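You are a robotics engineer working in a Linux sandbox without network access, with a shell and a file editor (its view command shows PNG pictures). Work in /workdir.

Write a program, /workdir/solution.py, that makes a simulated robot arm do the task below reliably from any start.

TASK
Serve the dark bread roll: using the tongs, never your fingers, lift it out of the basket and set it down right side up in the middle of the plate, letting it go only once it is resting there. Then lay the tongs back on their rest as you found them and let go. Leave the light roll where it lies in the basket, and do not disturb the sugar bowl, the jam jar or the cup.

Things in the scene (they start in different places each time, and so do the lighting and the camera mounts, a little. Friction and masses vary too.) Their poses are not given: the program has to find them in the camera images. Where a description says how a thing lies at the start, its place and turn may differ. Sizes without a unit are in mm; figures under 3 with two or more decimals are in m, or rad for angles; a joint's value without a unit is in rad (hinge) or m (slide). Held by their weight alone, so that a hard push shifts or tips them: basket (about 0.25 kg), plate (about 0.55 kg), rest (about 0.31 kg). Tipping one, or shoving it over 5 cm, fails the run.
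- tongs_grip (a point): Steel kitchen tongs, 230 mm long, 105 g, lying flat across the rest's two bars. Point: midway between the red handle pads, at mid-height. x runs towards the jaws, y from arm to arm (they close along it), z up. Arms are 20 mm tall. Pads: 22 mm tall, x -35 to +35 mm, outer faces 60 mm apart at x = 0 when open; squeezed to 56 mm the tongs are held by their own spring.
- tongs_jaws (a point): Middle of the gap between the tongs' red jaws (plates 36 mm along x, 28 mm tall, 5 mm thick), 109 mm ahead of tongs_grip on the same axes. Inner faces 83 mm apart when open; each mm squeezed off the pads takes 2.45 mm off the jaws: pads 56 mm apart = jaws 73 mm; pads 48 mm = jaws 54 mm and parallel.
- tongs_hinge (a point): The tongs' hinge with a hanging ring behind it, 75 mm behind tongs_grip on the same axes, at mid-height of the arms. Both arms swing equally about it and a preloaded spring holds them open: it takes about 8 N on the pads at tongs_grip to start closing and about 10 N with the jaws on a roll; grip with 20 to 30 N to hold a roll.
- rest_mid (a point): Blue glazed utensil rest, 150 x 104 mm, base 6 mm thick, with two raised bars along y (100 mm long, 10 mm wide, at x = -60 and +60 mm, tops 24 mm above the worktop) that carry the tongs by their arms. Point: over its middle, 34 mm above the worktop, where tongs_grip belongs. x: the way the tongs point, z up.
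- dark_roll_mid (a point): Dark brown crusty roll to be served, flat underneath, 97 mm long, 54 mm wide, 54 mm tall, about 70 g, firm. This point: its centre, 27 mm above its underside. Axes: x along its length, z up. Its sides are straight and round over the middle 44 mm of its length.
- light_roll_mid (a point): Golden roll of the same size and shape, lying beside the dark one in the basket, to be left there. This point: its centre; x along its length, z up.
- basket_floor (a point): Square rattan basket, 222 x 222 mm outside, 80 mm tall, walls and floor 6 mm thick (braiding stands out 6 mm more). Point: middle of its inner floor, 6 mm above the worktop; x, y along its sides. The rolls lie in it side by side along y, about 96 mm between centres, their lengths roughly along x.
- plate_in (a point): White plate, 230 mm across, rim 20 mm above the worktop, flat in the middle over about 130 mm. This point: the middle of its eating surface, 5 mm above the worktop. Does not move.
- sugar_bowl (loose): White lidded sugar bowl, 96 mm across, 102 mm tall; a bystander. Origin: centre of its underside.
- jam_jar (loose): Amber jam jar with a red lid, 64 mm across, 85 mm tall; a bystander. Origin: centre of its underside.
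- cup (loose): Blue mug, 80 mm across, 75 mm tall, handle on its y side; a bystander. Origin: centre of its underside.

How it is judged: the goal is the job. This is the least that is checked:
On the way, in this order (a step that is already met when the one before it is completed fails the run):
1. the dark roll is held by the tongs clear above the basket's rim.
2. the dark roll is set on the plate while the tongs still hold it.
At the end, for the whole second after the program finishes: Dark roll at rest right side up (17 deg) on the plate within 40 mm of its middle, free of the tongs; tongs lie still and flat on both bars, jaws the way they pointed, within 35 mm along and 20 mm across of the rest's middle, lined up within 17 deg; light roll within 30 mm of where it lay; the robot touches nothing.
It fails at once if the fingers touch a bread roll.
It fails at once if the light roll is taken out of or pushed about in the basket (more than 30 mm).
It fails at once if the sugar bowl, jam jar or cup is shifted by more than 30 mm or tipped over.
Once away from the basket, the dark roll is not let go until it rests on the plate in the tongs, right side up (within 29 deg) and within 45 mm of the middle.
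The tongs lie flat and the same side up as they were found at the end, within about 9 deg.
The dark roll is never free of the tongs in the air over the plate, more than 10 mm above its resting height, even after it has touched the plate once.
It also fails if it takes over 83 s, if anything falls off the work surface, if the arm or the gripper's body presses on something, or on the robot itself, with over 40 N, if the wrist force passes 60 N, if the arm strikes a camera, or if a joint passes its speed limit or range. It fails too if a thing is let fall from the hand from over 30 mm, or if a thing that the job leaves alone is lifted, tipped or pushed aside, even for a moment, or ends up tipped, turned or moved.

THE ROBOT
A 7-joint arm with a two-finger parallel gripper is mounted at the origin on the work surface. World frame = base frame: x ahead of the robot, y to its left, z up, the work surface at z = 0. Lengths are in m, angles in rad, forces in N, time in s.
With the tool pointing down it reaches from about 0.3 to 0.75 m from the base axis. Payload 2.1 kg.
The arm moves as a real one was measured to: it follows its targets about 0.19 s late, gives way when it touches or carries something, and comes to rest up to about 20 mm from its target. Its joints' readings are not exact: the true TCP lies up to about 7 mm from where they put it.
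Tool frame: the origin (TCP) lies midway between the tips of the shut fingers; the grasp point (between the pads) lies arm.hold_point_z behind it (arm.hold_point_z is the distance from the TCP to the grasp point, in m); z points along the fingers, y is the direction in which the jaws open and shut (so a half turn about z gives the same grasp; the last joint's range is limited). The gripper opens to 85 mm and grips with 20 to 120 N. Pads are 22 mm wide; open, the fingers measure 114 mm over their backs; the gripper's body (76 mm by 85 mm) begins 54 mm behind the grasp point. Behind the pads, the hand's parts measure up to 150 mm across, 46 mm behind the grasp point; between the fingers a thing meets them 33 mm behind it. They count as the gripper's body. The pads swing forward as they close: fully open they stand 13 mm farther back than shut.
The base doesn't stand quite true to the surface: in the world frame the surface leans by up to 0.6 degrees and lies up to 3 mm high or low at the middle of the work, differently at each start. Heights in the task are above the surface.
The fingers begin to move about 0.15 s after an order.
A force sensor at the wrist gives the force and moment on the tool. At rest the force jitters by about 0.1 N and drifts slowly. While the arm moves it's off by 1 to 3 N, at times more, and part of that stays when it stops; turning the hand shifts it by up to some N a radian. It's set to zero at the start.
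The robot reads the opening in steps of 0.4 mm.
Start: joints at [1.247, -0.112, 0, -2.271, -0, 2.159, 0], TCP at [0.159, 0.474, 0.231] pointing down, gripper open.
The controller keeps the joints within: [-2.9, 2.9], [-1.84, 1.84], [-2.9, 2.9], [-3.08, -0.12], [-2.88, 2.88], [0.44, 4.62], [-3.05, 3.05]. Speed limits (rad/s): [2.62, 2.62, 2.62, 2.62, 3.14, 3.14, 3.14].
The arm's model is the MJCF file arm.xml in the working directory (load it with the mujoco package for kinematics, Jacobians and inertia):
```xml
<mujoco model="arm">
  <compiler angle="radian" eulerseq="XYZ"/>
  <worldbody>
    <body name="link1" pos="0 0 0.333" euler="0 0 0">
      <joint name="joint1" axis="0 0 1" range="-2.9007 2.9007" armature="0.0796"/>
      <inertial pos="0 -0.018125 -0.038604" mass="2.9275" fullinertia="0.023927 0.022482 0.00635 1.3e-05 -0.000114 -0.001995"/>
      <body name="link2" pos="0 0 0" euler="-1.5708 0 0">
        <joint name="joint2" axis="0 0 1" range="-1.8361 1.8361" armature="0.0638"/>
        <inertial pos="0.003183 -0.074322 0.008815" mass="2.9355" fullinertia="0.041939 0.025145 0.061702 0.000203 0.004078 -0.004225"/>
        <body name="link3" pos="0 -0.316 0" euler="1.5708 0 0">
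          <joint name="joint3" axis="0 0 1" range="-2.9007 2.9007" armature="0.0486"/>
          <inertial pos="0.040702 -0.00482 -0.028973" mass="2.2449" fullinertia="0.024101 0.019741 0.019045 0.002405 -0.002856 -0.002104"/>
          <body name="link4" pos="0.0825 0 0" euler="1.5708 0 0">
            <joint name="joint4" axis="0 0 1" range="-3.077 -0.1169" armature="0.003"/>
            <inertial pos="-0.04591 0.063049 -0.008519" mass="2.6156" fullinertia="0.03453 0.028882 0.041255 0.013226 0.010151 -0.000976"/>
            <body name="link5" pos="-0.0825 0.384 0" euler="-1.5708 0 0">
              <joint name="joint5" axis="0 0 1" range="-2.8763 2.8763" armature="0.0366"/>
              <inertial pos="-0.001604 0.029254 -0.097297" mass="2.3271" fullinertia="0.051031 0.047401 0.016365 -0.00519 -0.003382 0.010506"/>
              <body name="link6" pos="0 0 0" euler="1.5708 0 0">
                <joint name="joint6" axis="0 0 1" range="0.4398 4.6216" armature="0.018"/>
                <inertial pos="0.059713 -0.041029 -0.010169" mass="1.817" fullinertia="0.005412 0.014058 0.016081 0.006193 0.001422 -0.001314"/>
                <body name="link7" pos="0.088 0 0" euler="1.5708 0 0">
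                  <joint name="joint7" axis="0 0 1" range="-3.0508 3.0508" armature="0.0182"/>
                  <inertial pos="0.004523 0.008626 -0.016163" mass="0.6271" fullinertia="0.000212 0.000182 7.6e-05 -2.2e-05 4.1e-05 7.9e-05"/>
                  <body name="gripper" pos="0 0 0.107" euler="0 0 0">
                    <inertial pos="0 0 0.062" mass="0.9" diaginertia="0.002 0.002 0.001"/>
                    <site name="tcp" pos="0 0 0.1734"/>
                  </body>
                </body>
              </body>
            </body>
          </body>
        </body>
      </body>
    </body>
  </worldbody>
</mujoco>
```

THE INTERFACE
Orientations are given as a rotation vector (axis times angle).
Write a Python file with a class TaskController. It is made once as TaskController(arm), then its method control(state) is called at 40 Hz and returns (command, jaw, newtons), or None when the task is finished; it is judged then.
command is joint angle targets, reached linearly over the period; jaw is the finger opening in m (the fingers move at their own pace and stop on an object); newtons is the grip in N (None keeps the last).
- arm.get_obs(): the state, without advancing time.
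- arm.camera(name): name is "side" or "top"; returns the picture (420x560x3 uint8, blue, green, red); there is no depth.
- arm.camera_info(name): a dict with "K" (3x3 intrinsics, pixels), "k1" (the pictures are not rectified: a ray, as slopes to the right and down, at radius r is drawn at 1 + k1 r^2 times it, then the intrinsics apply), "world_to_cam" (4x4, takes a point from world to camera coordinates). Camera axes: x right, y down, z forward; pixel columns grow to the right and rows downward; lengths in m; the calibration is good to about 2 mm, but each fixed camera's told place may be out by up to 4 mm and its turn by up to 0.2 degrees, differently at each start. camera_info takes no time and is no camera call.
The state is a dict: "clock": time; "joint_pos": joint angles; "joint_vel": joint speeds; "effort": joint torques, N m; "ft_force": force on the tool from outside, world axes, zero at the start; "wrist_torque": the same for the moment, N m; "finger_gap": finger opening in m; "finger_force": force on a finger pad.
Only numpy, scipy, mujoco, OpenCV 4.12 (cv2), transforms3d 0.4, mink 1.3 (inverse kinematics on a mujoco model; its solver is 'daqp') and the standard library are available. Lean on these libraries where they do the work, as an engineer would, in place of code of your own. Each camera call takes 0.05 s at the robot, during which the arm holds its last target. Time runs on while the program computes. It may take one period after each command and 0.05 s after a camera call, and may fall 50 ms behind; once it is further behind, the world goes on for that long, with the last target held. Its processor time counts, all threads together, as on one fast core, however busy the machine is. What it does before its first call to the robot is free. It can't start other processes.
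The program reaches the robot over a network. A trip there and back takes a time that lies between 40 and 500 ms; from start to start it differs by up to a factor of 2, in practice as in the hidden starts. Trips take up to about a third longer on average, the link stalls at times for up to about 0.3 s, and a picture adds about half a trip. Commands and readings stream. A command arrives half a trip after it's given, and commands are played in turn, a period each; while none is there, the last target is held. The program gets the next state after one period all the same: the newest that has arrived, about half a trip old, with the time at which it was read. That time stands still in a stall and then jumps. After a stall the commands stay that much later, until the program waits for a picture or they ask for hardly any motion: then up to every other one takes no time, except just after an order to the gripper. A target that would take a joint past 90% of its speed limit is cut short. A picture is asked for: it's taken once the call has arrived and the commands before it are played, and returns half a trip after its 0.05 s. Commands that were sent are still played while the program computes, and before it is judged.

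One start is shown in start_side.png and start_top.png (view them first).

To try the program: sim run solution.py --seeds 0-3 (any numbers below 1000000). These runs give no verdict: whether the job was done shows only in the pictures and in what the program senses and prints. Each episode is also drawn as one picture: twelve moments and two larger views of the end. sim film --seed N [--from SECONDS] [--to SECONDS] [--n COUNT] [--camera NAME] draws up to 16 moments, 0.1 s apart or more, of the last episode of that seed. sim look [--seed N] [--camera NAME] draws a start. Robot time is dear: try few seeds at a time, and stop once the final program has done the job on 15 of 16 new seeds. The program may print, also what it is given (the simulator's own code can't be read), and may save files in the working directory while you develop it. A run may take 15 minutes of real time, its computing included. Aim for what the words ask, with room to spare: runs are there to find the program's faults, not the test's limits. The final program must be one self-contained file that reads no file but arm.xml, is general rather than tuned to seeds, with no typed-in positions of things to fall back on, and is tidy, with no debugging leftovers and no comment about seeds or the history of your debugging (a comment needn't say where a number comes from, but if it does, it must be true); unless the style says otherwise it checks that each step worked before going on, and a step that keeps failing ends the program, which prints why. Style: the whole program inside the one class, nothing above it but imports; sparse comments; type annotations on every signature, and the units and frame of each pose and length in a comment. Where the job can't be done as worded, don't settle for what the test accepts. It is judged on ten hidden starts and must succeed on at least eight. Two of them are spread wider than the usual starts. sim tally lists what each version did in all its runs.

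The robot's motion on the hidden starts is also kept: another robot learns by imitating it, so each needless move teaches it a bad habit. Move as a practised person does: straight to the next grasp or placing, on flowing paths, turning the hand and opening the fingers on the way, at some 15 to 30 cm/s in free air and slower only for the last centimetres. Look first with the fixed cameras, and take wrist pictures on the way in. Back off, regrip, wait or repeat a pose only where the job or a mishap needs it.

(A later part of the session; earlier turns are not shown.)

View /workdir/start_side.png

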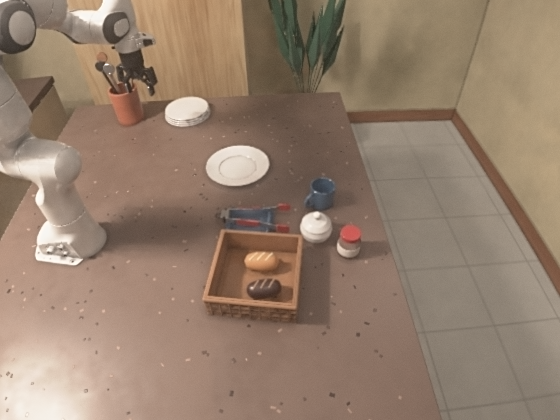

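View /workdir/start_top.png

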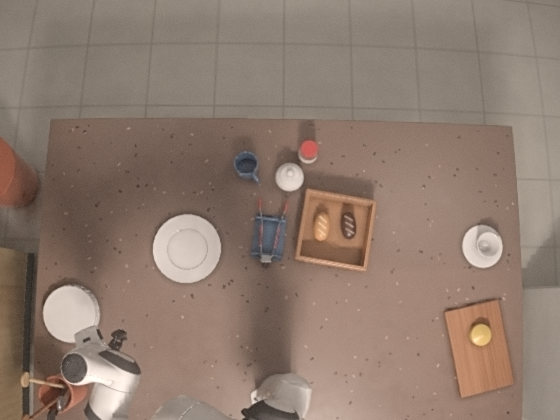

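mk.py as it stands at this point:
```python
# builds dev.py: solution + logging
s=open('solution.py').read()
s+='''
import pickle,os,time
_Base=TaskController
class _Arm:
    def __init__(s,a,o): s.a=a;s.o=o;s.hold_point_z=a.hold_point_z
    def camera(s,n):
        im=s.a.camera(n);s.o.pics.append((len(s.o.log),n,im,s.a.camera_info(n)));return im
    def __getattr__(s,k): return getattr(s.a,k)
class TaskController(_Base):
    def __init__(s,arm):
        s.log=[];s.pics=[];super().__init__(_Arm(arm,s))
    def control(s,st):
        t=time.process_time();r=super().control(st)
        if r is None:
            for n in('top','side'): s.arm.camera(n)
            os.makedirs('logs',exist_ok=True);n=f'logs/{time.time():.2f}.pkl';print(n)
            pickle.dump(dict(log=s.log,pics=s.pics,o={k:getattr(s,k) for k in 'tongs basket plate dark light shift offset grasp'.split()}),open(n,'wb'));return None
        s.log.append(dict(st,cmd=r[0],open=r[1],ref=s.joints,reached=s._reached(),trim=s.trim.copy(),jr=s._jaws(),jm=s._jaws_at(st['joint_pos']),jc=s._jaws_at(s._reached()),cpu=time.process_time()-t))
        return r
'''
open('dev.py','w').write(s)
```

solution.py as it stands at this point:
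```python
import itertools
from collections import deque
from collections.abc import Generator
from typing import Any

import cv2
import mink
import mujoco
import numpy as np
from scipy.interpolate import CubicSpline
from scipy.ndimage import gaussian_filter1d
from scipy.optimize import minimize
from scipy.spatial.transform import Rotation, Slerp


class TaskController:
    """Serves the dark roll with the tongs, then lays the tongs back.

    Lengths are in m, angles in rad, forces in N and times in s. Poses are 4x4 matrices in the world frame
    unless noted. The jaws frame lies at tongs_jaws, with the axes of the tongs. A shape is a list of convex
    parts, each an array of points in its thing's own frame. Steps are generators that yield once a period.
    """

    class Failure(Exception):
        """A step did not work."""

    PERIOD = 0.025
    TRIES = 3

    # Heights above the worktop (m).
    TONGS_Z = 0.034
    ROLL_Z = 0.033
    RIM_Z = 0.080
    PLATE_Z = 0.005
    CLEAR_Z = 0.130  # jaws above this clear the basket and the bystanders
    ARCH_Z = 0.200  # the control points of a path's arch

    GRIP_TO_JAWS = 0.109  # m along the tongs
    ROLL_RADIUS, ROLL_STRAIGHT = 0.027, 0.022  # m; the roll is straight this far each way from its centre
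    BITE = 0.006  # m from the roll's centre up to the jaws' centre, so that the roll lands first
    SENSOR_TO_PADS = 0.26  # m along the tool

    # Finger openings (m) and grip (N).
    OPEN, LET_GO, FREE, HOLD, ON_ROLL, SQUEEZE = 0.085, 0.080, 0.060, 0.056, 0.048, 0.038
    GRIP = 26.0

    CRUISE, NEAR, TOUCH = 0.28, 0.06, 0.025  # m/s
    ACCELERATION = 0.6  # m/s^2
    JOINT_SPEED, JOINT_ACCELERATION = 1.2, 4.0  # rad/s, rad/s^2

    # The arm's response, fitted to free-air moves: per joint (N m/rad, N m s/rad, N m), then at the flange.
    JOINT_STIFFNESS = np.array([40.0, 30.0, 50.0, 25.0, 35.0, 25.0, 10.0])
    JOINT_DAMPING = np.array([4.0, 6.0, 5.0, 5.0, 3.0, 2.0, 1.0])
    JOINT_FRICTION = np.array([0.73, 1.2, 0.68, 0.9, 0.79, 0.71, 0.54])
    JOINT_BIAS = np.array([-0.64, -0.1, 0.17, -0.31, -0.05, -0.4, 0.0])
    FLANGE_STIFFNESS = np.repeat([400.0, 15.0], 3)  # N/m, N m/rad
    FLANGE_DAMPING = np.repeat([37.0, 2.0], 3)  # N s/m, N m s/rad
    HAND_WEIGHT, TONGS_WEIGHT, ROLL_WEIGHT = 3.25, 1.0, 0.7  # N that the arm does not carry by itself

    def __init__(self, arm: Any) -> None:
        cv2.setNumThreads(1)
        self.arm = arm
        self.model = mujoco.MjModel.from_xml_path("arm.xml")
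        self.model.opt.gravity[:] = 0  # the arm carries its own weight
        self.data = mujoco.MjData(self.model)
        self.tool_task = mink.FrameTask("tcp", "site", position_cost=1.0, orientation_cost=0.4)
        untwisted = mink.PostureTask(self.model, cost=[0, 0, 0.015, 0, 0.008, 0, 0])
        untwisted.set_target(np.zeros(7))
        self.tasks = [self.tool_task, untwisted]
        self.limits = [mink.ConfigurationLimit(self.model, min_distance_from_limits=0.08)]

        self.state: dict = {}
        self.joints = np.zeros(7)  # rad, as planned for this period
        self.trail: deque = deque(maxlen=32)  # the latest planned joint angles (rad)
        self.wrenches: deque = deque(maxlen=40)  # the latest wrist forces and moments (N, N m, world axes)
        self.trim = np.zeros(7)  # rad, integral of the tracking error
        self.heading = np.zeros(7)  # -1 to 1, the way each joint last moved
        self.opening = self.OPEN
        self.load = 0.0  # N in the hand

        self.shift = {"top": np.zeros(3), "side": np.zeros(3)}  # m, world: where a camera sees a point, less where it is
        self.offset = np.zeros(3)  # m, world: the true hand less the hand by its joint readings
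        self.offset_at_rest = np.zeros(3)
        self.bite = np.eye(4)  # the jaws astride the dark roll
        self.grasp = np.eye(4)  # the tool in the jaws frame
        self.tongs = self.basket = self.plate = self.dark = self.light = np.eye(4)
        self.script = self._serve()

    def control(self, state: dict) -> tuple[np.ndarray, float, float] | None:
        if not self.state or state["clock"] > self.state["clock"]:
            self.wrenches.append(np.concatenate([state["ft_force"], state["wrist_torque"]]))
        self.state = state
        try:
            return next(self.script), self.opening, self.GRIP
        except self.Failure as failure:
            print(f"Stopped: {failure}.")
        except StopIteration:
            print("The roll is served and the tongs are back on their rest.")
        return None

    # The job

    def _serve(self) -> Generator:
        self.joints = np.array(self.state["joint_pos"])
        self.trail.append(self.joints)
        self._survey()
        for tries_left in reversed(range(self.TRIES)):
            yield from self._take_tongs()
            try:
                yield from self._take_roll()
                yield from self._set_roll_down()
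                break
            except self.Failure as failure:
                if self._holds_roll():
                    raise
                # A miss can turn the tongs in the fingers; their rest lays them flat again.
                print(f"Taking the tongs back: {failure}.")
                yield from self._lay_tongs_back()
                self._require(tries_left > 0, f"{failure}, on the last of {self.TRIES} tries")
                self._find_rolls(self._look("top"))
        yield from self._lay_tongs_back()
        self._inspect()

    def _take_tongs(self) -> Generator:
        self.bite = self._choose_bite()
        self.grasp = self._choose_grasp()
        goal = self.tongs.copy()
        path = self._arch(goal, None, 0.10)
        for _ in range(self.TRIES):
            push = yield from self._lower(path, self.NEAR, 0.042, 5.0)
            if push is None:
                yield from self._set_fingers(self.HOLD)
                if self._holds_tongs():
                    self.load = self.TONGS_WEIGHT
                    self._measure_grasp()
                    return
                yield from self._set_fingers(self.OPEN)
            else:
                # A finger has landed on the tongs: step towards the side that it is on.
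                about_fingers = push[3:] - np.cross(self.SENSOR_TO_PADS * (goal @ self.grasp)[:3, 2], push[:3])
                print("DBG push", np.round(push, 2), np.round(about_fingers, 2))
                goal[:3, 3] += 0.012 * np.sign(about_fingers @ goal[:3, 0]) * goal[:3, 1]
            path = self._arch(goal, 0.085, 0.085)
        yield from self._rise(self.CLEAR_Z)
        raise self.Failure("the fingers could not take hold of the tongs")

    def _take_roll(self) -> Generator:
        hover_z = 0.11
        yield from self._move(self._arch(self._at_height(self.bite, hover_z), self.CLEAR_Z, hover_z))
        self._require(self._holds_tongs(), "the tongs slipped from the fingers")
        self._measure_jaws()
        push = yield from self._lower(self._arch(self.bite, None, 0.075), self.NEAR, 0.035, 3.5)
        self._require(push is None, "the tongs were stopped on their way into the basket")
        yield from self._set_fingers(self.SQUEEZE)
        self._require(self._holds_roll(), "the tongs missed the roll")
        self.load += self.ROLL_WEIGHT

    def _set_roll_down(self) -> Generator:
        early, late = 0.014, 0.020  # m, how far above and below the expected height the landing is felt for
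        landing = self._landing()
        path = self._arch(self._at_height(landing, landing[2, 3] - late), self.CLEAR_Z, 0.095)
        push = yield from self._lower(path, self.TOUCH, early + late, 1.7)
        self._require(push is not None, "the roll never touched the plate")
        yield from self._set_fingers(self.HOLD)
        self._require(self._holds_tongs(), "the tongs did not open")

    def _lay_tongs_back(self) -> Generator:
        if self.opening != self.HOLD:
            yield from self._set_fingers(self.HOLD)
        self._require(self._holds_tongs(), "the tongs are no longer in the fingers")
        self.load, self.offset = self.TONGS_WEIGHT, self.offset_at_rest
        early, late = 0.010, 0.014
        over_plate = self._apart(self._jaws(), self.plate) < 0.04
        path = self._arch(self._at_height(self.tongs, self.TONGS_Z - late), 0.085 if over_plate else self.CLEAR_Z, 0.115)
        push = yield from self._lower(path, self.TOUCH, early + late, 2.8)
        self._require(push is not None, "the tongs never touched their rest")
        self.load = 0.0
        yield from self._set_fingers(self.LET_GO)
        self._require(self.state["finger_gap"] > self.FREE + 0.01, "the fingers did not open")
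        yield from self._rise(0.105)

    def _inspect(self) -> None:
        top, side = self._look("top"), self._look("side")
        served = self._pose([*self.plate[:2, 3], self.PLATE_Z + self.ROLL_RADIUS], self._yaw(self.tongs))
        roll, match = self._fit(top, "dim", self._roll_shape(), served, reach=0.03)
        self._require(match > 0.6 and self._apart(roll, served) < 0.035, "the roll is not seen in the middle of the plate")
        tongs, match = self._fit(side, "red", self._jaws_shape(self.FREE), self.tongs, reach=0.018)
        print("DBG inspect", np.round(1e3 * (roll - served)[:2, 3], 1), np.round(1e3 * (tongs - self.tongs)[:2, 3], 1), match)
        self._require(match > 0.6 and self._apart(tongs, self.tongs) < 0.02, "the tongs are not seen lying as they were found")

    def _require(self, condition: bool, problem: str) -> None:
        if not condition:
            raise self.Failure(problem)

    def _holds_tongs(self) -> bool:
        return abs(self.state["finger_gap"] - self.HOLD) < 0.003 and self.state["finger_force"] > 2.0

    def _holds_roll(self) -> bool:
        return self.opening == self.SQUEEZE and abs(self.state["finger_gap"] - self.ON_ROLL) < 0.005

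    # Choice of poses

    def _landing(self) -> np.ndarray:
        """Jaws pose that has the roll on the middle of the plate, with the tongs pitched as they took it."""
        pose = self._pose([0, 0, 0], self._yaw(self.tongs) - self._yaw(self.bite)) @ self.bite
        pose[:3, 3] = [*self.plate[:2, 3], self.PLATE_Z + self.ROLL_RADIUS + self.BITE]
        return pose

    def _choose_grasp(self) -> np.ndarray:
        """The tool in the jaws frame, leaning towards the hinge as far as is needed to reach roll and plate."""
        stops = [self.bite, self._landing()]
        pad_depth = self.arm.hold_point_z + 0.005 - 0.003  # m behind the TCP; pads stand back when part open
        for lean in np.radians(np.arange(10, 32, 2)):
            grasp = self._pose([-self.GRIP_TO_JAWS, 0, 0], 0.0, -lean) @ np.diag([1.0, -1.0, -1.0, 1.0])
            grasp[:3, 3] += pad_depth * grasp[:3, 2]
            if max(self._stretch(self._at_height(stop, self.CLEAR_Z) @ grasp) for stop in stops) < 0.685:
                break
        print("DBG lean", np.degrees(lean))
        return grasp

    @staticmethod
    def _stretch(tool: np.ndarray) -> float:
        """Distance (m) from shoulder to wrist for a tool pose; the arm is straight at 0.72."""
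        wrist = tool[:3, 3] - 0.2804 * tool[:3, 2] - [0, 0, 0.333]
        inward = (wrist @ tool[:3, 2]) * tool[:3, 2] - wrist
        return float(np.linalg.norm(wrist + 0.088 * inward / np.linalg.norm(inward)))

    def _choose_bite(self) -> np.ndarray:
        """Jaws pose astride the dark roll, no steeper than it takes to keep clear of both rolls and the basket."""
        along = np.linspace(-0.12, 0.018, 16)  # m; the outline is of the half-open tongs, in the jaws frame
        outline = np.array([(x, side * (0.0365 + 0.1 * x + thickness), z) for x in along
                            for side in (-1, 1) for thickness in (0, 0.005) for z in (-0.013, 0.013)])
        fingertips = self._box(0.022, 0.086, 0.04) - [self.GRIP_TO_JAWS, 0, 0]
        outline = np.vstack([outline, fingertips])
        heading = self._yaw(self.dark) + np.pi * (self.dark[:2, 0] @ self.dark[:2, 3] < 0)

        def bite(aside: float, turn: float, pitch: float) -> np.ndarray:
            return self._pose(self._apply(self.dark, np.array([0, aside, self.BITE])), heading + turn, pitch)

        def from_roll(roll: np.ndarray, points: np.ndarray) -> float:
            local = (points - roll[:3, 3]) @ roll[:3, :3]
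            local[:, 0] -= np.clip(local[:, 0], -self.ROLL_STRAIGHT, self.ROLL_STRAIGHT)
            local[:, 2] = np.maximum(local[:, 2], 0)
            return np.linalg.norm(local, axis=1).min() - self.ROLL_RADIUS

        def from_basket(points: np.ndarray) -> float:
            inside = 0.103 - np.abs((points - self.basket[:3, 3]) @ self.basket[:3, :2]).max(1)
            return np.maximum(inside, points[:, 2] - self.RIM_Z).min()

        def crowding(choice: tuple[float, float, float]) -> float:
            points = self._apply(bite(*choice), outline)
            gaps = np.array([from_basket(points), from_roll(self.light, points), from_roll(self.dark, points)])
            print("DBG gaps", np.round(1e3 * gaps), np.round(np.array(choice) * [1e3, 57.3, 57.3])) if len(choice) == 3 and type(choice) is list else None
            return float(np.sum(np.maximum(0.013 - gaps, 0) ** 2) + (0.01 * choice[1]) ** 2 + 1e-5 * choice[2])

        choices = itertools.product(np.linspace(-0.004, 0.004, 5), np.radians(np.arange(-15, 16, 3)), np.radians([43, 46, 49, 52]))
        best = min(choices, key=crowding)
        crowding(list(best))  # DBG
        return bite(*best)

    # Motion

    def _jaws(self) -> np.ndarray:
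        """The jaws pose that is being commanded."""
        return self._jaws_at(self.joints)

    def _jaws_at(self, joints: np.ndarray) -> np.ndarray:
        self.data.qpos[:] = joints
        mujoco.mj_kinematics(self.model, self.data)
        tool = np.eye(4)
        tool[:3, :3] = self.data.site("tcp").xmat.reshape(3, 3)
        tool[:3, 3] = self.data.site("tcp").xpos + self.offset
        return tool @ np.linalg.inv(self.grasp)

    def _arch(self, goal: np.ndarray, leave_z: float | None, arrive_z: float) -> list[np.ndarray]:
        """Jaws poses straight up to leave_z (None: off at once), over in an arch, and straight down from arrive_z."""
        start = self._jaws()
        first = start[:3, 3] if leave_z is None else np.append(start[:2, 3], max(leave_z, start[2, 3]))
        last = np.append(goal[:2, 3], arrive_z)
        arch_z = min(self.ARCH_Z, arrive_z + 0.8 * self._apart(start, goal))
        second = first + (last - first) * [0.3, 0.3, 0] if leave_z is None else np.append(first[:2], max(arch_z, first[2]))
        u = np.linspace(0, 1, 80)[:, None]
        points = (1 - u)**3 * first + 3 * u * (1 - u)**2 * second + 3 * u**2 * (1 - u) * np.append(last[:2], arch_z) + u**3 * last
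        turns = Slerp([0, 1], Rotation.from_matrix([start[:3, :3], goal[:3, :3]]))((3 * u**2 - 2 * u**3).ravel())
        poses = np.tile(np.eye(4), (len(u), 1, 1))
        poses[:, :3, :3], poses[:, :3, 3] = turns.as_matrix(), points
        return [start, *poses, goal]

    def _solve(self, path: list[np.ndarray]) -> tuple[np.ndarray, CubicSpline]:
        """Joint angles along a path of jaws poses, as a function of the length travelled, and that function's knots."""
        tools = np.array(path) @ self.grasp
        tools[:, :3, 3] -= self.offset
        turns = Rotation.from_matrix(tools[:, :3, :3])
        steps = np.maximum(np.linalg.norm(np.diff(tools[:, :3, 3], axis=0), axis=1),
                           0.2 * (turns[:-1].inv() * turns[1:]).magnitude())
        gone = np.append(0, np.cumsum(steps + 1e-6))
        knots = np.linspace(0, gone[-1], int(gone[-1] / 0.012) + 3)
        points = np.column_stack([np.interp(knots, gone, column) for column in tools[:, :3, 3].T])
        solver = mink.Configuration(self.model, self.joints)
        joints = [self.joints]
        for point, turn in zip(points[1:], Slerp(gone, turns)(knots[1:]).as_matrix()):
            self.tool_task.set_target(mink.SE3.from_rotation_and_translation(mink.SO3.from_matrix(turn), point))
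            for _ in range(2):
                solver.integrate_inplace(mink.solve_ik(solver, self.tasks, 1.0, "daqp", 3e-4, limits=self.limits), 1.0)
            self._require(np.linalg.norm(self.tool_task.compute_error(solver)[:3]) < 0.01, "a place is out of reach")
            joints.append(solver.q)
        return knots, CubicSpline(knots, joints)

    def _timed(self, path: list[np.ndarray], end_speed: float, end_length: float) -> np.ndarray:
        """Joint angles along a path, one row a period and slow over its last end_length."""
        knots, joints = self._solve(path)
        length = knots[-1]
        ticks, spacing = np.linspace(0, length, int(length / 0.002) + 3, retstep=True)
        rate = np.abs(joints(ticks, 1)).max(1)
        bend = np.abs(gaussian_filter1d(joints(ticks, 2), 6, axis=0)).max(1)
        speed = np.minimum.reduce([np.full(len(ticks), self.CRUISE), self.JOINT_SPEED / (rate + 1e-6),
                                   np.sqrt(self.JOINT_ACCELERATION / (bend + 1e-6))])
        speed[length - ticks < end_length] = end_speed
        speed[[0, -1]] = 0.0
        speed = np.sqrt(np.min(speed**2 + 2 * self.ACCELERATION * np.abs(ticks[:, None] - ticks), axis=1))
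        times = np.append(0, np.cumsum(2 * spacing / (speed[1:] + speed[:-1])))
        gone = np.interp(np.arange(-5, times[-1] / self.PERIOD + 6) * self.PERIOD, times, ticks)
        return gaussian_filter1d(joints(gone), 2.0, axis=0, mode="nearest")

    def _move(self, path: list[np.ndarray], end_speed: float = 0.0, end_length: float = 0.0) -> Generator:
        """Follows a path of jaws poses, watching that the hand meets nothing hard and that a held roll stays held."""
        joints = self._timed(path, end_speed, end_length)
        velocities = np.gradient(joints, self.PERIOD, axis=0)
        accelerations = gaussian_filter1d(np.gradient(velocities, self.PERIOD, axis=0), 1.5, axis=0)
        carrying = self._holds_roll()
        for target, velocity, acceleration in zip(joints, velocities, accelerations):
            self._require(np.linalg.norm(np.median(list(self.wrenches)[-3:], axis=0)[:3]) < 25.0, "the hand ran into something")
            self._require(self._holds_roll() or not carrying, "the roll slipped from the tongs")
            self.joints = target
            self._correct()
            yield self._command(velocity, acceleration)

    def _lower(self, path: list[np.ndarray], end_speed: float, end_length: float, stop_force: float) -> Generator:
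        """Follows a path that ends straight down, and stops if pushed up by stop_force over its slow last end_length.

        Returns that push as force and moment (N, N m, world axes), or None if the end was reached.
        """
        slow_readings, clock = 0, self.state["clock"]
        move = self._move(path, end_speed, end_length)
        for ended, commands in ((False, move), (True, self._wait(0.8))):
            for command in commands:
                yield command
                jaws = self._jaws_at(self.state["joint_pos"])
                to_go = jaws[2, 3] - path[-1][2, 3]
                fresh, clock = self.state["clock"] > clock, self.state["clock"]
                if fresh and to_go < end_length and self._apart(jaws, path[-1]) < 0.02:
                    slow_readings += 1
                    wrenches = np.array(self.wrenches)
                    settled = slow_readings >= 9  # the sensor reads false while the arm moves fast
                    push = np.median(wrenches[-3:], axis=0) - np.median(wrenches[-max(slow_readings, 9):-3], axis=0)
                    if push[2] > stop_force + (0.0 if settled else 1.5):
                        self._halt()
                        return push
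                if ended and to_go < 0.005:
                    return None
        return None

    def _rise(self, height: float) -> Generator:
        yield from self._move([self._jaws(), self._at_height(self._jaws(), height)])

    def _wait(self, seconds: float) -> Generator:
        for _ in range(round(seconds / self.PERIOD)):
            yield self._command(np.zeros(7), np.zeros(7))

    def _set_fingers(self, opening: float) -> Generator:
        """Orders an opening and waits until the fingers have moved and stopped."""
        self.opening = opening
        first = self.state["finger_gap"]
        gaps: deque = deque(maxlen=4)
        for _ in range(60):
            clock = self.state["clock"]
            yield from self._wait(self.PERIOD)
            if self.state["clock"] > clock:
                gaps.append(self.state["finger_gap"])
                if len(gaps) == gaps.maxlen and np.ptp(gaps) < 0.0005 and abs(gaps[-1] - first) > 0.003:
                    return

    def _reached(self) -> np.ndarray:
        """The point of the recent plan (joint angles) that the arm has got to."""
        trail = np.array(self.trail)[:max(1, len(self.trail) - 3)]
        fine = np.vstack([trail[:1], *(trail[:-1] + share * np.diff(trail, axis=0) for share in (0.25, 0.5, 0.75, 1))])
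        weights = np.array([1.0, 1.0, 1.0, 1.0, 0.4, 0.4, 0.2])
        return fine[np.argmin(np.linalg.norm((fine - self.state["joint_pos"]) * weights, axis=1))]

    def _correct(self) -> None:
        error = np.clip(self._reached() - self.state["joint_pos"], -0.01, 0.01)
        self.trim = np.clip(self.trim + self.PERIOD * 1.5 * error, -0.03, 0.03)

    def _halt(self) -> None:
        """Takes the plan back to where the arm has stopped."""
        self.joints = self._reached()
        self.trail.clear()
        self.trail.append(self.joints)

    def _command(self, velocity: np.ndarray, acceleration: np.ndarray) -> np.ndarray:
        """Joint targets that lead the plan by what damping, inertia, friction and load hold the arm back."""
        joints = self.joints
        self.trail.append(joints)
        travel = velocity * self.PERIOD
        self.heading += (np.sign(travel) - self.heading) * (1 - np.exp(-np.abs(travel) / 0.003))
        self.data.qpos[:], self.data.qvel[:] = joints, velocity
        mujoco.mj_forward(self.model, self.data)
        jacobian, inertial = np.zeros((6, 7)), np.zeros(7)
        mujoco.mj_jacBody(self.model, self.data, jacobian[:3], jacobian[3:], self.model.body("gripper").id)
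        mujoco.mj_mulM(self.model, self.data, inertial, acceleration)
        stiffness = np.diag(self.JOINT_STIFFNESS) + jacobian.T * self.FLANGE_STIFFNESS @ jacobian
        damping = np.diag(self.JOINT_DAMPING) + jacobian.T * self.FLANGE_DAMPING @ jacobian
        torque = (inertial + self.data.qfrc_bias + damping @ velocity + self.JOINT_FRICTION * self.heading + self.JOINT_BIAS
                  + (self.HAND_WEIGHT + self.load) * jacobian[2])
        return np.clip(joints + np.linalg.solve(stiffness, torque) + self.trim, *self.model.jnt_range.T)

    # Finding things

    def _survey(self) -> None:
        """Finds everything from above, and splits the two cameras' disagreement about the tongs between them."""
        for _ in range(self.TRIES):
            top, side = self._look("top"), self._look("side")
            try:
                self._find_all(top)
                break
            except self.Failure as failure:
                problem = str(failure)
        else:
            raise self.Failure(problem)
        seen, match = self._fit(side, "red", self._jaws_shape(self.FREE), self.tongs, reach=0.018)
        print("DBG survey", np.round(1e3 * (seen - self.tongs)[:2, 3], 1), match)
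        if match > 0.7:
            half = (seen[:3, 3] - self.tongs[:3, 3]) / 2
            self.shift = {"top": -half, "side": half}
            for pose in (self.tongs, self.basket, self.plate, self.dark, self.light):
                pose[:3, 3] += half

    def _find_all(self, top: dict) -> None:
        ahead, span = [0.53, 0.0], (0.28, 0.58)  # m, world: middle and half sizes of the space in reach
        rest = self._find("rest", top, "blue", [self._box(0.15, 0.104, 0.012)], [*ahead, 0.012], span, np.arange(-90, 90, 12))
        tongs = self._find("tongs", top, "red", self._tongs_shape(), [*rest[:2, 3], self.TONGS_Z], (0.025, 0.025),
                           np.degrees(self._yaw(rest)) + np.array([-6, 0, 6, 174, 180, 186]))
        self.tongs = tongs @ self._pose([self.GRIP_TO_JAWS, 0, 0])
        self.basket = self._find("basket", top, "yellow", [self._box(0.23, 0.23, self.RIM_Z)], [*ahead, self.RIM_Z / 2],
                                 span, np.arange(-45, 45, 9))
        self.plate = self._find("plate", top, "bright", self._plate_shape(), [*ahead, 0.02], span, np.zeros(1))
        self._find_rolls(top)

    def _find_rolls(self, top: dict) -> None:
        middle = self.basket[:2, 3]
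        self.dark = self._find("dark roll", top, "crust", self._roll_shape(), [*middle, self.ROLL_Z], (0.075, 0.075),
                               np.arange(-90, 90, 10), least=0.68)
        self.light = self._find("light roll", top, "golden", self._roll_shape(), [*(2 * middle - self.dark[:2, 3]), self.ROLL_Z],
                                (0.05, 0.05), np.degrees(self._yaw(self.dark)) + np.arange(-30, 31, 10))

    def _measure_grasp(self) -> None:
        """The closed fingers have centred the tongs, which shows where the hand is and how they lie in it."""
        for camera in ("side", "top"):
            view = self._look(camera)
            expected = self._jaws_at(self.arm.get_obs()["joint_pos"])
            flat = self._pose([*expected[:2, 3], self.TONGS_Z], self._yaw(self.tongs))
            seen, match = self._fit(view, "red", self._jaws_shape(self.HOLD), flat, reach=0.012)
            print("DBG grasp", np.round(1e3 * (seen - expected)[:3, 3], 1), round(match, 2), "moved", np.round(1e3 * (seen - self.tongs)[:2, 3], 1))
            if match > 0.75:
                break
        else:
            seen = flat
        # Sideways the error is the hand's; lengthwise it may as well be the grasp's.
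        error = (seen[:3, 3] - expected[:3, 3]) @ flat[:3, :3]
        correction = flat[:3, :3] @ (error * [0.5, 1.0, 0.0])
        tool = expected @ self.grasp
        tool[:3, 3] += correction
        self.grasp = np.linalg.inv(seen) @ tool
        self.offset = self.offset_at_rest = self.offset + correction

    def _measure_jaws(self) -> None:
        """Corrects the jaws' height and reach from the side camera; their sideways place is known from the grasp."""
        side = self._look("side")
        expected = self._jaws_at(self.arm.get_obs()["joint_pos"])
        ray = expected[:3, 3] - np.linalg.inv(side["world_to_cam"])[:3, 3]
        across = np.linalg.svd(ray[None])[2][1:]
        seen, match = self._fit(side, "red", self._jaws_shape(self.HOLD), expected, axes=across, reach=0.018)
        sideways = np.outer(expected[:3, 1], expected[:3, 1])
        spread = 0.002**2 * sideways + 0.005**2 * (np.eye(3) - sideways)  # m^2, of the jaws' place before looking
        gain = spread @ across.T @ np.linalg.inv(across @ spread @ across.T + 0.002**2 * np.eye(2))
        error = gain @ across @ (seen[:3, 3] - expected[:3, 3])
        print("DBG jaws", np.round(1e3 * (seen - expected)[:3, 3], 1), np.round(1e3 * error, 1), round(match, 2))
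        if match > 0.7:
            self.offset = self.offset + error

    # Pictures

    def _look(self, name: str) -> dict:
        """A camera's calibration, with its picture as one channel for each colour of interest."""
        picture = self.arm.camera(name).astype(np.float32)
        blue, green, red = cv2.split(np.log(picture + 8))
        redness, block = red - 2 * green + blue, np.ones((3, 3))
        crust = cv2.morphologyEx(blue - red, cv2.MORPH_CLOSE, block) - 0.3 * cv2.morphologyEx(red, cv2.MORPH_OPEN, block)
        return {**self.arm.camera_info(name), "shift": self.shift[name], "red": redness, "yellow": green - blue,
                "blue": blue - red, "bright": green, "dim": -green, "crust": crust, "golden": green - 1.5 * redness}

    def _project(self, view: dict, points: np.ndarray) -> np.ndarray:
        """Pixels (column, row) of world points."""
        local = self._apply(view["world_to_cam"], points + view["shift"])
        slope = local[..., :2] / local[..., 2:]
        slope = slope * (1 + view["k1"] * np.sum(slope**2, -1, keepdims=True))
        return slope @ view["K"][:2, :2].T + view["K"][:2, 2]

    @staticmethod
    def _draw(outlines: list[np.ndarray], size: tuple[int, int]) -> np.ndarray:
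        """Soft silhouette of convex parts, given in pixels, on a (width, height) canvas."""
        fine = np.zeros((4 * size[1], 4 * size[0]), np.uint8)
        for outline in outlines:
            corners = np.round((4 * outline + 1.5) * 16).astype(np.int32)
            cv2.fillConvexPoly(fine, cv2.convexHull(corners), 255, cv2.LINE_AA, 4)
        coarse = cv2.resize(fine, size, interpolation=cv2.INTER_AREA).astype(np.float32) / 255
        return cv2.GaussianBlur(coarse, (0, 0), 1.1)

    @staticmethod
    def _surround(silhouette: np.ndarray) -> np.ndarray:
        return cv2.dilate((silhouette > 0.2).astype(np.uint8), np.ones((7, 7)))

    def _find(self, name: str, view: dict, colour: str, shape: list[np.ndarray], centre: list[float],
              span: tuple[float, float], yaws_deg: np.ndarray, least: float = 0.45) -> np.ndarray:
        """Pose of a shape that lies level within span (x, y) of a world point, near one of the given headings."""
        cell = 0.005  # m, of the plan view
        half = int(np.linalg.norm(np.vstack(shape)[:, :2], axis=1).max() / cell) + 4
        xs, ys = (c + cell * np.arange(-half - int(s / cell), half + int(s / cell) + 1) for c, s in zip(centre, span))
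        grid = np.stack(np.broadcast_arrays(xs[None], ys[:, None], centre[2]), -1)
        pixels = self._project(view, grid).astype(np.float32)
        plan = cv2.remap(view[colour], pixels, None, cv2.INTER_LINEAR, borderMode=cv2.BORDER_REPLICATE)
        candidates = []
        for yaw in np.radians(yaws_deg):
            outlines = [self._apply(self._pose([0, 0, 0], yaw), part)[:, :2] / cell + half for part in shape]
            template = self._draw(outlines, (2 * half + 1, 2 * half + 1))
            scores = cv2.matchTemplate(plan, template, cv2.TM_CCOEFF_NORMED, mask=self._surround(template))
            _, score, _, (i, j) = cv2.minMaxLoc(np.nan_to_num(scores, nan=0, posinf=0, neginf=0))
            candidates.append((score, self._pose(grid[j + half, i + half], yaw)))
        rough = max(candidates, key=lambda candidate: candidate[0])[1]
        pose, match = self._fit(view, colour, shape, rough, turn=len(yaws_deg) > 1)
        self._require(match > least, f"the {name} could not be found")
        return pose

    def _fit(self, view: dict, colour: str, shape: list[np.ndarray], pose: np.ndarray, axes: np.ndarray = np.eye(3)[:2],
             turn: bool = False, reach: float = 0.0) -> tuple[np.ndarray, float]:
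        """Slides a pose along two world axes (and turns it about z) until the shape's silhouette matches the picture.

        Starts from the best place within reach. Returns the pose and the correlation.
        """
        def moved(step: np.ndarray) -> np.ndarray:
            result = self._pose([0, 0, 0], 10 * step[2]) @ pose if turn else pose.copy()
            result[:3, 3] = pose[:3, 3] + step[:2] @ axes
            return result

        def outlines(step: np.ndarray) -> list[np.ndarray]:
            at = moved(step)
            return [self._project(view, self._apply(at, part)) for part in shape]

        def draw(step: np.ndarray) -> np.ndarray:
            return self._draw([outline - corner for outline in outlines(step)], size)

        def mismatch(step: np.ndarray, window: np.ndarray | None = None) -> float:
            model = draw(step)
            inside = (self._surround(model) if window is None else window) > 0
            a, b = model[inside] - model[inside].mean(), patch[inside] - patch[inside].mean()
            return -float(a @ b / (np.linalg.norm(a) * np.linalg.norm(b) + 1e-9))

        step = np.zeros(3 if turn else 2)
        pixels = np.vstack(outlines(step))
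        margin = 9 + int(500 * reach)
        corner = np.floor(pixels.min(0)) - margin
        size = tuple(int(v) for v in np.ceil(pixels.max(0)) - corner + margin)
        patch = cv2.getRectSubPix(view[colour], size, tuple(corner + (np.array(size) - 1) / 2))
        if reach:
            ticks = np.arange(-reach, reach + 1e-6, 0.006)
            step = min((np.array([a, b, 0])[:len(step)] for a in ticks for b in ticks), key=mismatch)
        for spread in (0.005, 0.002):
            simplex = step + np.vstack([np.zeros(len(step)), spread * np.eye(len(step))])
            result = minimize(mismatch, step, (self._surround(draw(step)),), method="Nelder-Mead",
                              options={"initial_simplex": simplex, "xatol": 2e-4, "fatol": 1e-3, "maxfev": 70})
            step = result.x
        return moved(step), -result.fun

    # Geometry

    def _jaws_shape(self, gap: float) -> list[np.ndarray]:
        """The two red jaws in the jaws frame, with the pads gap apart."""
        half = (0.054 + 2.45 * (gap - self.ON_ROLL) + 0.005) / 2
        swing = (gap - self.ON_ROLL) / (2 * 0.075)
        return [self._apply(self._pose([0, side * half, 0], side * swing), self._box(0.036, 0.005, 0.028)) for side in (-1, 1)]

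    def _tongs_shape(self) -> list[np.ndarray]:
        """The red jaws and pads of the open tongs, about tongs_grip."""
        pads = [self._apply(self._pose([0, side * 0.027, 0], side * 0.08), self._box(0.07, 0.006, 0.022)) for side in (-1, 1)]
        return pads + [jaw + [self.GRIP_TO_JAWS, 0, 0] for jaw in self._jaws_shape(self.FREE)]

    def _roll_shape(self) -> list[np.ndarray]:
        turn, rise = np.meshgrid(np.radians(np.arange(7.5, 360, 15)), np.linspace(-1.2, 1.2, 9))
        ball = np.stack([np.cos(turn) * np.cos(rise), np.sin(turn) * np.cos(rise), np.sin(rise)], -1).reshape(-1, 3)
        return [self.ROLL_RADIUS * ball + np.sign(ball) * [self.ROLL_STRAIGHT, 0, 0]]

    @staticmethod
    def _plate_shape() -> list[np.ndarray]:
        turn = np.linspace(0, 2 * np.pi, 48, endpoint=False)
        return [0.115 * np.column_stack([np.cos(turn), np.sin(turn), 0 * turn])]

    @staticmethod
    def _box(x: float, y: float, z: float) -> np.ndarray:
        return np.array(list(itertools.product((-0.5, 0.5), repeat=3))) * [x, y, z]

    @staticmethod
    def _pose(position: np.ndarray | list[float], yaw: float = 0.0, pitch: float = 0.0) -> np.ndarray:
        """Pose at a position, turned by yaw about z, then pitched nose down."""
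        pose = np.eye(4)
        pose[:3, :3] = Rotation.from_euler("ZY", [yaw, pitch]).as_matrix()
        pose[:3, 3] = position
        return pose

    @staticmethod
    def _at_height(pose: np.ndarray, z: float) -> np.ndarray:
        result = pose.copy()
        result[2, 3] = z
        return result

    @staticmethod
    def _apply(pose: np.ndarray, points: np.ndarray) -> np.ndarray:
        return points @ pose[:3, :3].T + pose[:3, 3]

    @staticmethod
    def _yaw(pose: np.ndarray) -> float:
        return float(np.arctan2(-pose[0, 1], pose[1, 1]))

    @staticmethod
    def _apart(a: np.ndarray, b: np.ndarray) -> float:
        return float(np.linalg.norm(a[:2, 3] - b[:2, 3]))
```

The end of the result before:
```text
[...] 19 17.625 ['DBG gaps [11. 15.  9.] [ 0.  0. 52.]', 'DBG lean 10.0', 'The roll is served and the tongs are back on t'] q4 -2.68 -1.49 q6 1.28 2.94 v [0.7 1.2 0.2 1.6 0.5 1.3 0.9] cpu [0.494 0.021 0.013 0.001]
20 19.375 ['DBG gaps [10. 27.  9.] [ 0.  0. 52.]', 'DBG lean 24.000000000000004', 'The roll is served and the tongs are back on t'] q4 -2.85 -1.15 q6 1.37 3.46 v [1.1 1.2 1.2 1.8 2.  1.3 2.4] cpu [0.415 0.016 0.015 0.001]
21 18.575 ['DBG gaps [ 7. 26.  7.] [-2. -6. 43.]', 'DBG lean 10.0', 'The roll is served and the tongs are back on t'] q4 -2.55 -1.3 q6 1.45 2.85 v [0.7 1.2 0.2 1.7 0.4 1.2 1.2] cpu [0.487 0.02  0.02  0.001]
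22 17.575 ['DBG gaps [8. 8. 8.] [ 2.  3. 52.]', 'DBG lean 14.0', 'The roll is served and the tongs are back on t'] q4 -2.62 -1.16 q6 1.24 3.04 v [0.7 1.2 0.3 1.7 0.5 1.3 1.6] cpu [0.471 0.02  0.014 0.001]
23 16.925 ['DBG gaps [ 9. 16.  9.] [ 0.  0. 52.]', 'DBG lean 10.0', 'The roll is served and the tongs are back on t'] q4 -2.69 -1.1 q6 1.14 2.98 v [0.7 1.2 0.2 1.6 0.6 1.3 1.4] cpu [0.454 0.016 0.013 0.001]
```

```bash
cd /workdir; sed -i 's/from_roll(self.dark, points)\]/from_roll(self.dark, points[outline[:, 0] > -0.02])]/; s/1e-5 \* choice\[2\]/2e-4 * choice[2]/; s/0.018, 16)/0.018, 36)/; s/np.radians(\[43, 46, 49, 52\])/np.radians([44, 47, 50, 53])/' solution.py; python mk.py; OMP_NUM_THREADS=1 python off.py 'range(24)' | sed 's/The roll is.*t.\]//'; rm -r logs
```

```text
0 17.85 ['DBG gaps [ 8. 25.  7.] [-2. -6. 44.]', 'DBG lean 10.0', ' q4 -2.67 -1.43 q6 1.44 2.85 v [0.7 1.  0.1 1.4 0.4 1.4 1.4] cpu [0.53  0.029 0.017 0.001]
1 18.575 ['DBG gaps [11. 18.  7.] [ 2.  3. 44.]', 'DBG lean 10.0', ' q4 -2.74 -1.44 q6 1.51 3.02 v [0.7 1.3 0.3 1.9 0.5 1.2 1.5] cpu [0.507 0.028 0.019 0.001]
2 16.875 ['DBG gaps [ 7. 25.  7.] [ 2.  3. 44.]', 'DBG lean 10.0', ' q4 -2.65 -1.15 q6 1.34 2.9 v [0.7 1.3 0.1 1.8 0.4 1.3 1.2] cpu [0.488 0.019 0.016 0.001]
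3 16.825 ['DBG gaps [12. 20.  9.] [ 0.  0. 47.]', 'DBG lean 10.0', ' q4 -2.74 -1.41 q6 1.4 3.01 v [0.7 1.2 0.3 1.6 0.4 1.3 1.3] cpu [0.475 0.019 0.015 0.001]
4 18.0 ['DBG gaps [17. 16.  9.] [ 0.  0. 44.]', 'DBG lean 10.0', ' q4 -2.68 -1.15 q6 1.38 2.89 v [0.7 1.3 0.2 1.7 0.6 1.2 1.6] cpu [0.443 0.02  0.014 0.001]
5 17.55 ['DBG gaps [ 9. 22.  9.] [ 0.  0. 44.]', 'DBG lean 10.0', ' q4 -2.63 -1.51 q6 1.49 2.89 v [0.7 1.1 0.1 1.4 0.4 1.3 1.1] cpu [0.37  0.015 0.012 0.   ]
6 18.075 ['DBG gaps [ 5. 13.  5.] [ 4.  3. 44.]', 'DBG lean 18.0', ' q4 -2.74 -1.11 q6 1.4 3.25 v [1.1 1.3 1.  2.  1.6 1.3 1.7] cpu [0.388 0.018 0.014 0.   ]
7 16.85 ['DBG gaps [11.  9.  7.] [ 2.  3. 44.]', 'DBG lean 10.0', ' q4 -2.64 -1.49 q6 1.5 2.95 v [0.7 1.2 0.3 1.4 0.5 1.3 1.3] cpu [0.41  0.024 0.013 0.001]
8 17.35 ['DBG gaps [14. 21.  9.] [ 0.  0. 44.]', 'DBG lean 10.0', ' q4 -2.77 -1.18 q6 1.35 3.01 v [0.8 1.3 0.3 2.  0.5 1.4 1.3] cpu [0.466 0.016 0.011 0.001]
9 17.875 ['DBG gaps [11. 24.  7.] [ 2.  3. 44.]', 'DBG lean 16.0', ' q4 -2.7 -1.15 q6 1.39 3.12 v [0.7 1.4 0.3 2.2 0.5 1.3 0.8] cpu [0.507 0.023 0.012 0.001]
10 17.625 ['DBG gaps [ 8. 25.  9.] [ 0.  0. 44.]', 'DBG lean 12.000000000000002', ' q4 -2.75 -1.16 q6 1.38 2.97 v [0.7 1.2 0.2 1.7 0.6 1.3 1.6] cpu [0.446 0.016 0.011 0.001]
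11 17.95 ['DBG gaps [10. 26.  9.] [ 0.  0. 44.]', 'DBG lean 10.0', ' q4 -2.71 -1.8 q6 1.53 2.98 v [0.7 1.1 0.3 1.5 0.5 1.1 1.2] cpu [0.426 0.018 0.013 0.001]
12 17.075 ['DBG gaps [12. 25.  9.] [ 0.  0. 44.]', 'DBG lean 10.0', ' q4 -2.66 -1.43 q6 1.48 2.94 v [0.7 1.2 0.2 1.5 0.4 1.3 1.2] cpu [0.397 0.015 0.012 0.   ]
13 17.15 ['DBG gaps [ 8. 21.  7.] [ 0.  6. 44.]', 'DBG lean 12.000000000000002', ' q4 -2.54 -1.17 q6 1.43 2.91 v [0.6 1.2 0.2 1.7 0.4 1.2 1.3] cpu [0.394 0.015 0.011 0.   ]
14 16.925 ['DBG gaps [ 5. 26.  5.] [-4. -3. 44.]', 'DBG lean 10.0', ' q4 -2.51 -1.67 q6 1.52 2.88 v [0.6 1.  0.2 1.1 0.5 1.3 1.4] cpu [0.527 0.016 0.012 0.001]
15 17.15 ['DBG gaps [10. 28.  6.] [-2. -9. 44.]', 'DBG lean 16.0', ' q4 -2.69 -1.14 q6 1.43 3.09 v [0.7 1.3 0.2 1.8 0.5 1.3 1.2] cpu [0.417 0.014 0.011 0.001]
16 17.3 ['DBG gaps [13. 15.  9.] [ 0.  0. 44.]', 'DBG lean 10.0', ' q4 -2.72 -1.56 q6 1.48 3.05 v [0.7 1.1 0.2 1.6 0.5 1.3 1.1] cpu [0.39  0.016 0.014 0.001]
17 17.125 ['DBG gaps [13. 16.  9.] [ 0.  0. 44.]', 'DBG lean 10.0', ' q4 -2.68 -1.97 q6 1.53 2.92 v [0.7 0.8 0.1 1.  0.4 1.4 1.1] cpu [0.442 0.015 0.012 0.001]
18 16.875 ['DBG gaps [13. 20.  9.] [ 0.  0. 44.]', 'DBG lean 10.0', ' q4 -2.7 -1.69 q6 1.49 2.96 v [0.7 1.  0.2 1.3 0.4 1.3 1.2] cpu [0.392 0.018 0.015 0.001]
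19 17.55 ['DBG gaps [11. 15.  9.] [ 0.  0. 44.]', 'DBG lean 10.0', ' q4 -2.68 -1.72 q6 1.49 2.94 v [0.7 1.1 0.2 1.5 0.4 1.3 0.9] cpu [0.494 0.016 0.015 0.   ]
20 17.425 ['DBG gaps [ 9. 27.  9.] [ 0.  0. 44.]', 'DBG lean 12.000000000000002', ' q4 -2.74 -1.12 q6 1.31 3.08 v [0.7 1.3 0.3 1.9 0.4 1.3 0.9] cpu [0.456 0.016 0.015 0.001]
21 18.575 ['DBG gaps [ 7. 26.  7.] [-2. -6. 44.]', 'DBG lean 10.0', ' q4 -2.55 -1.27 q6 1.42 2.85 v [0.7 1.2 0.2 1.8 0.4 1.2 1.3] cpu [0.487 0.03  0.018 0.001]
22 17.4 ['DBG gaps [8. 8. 7.] [ 2.  6. 44.]', 'DBG lean 10.0', ' q4 -2.59 -1.35 q6 1.38 2.92 v [0.7 1.2 0.2 1.5 0.5 1.3 1.6] cpu [0.512 0.016 0.012 0.001]
23 16.975 ['DBG gaps [10. 16.  9.] [ 0.  0. 53.]', 'DBG lean 12.000000000000002', ' q4 -2.71 -1.12 q6 1.16 3.03 v [0.7 1.2 0.3 1.6 0.6 1.3 1.4] cpu [0.506 0.028 0.014 0.001]
```

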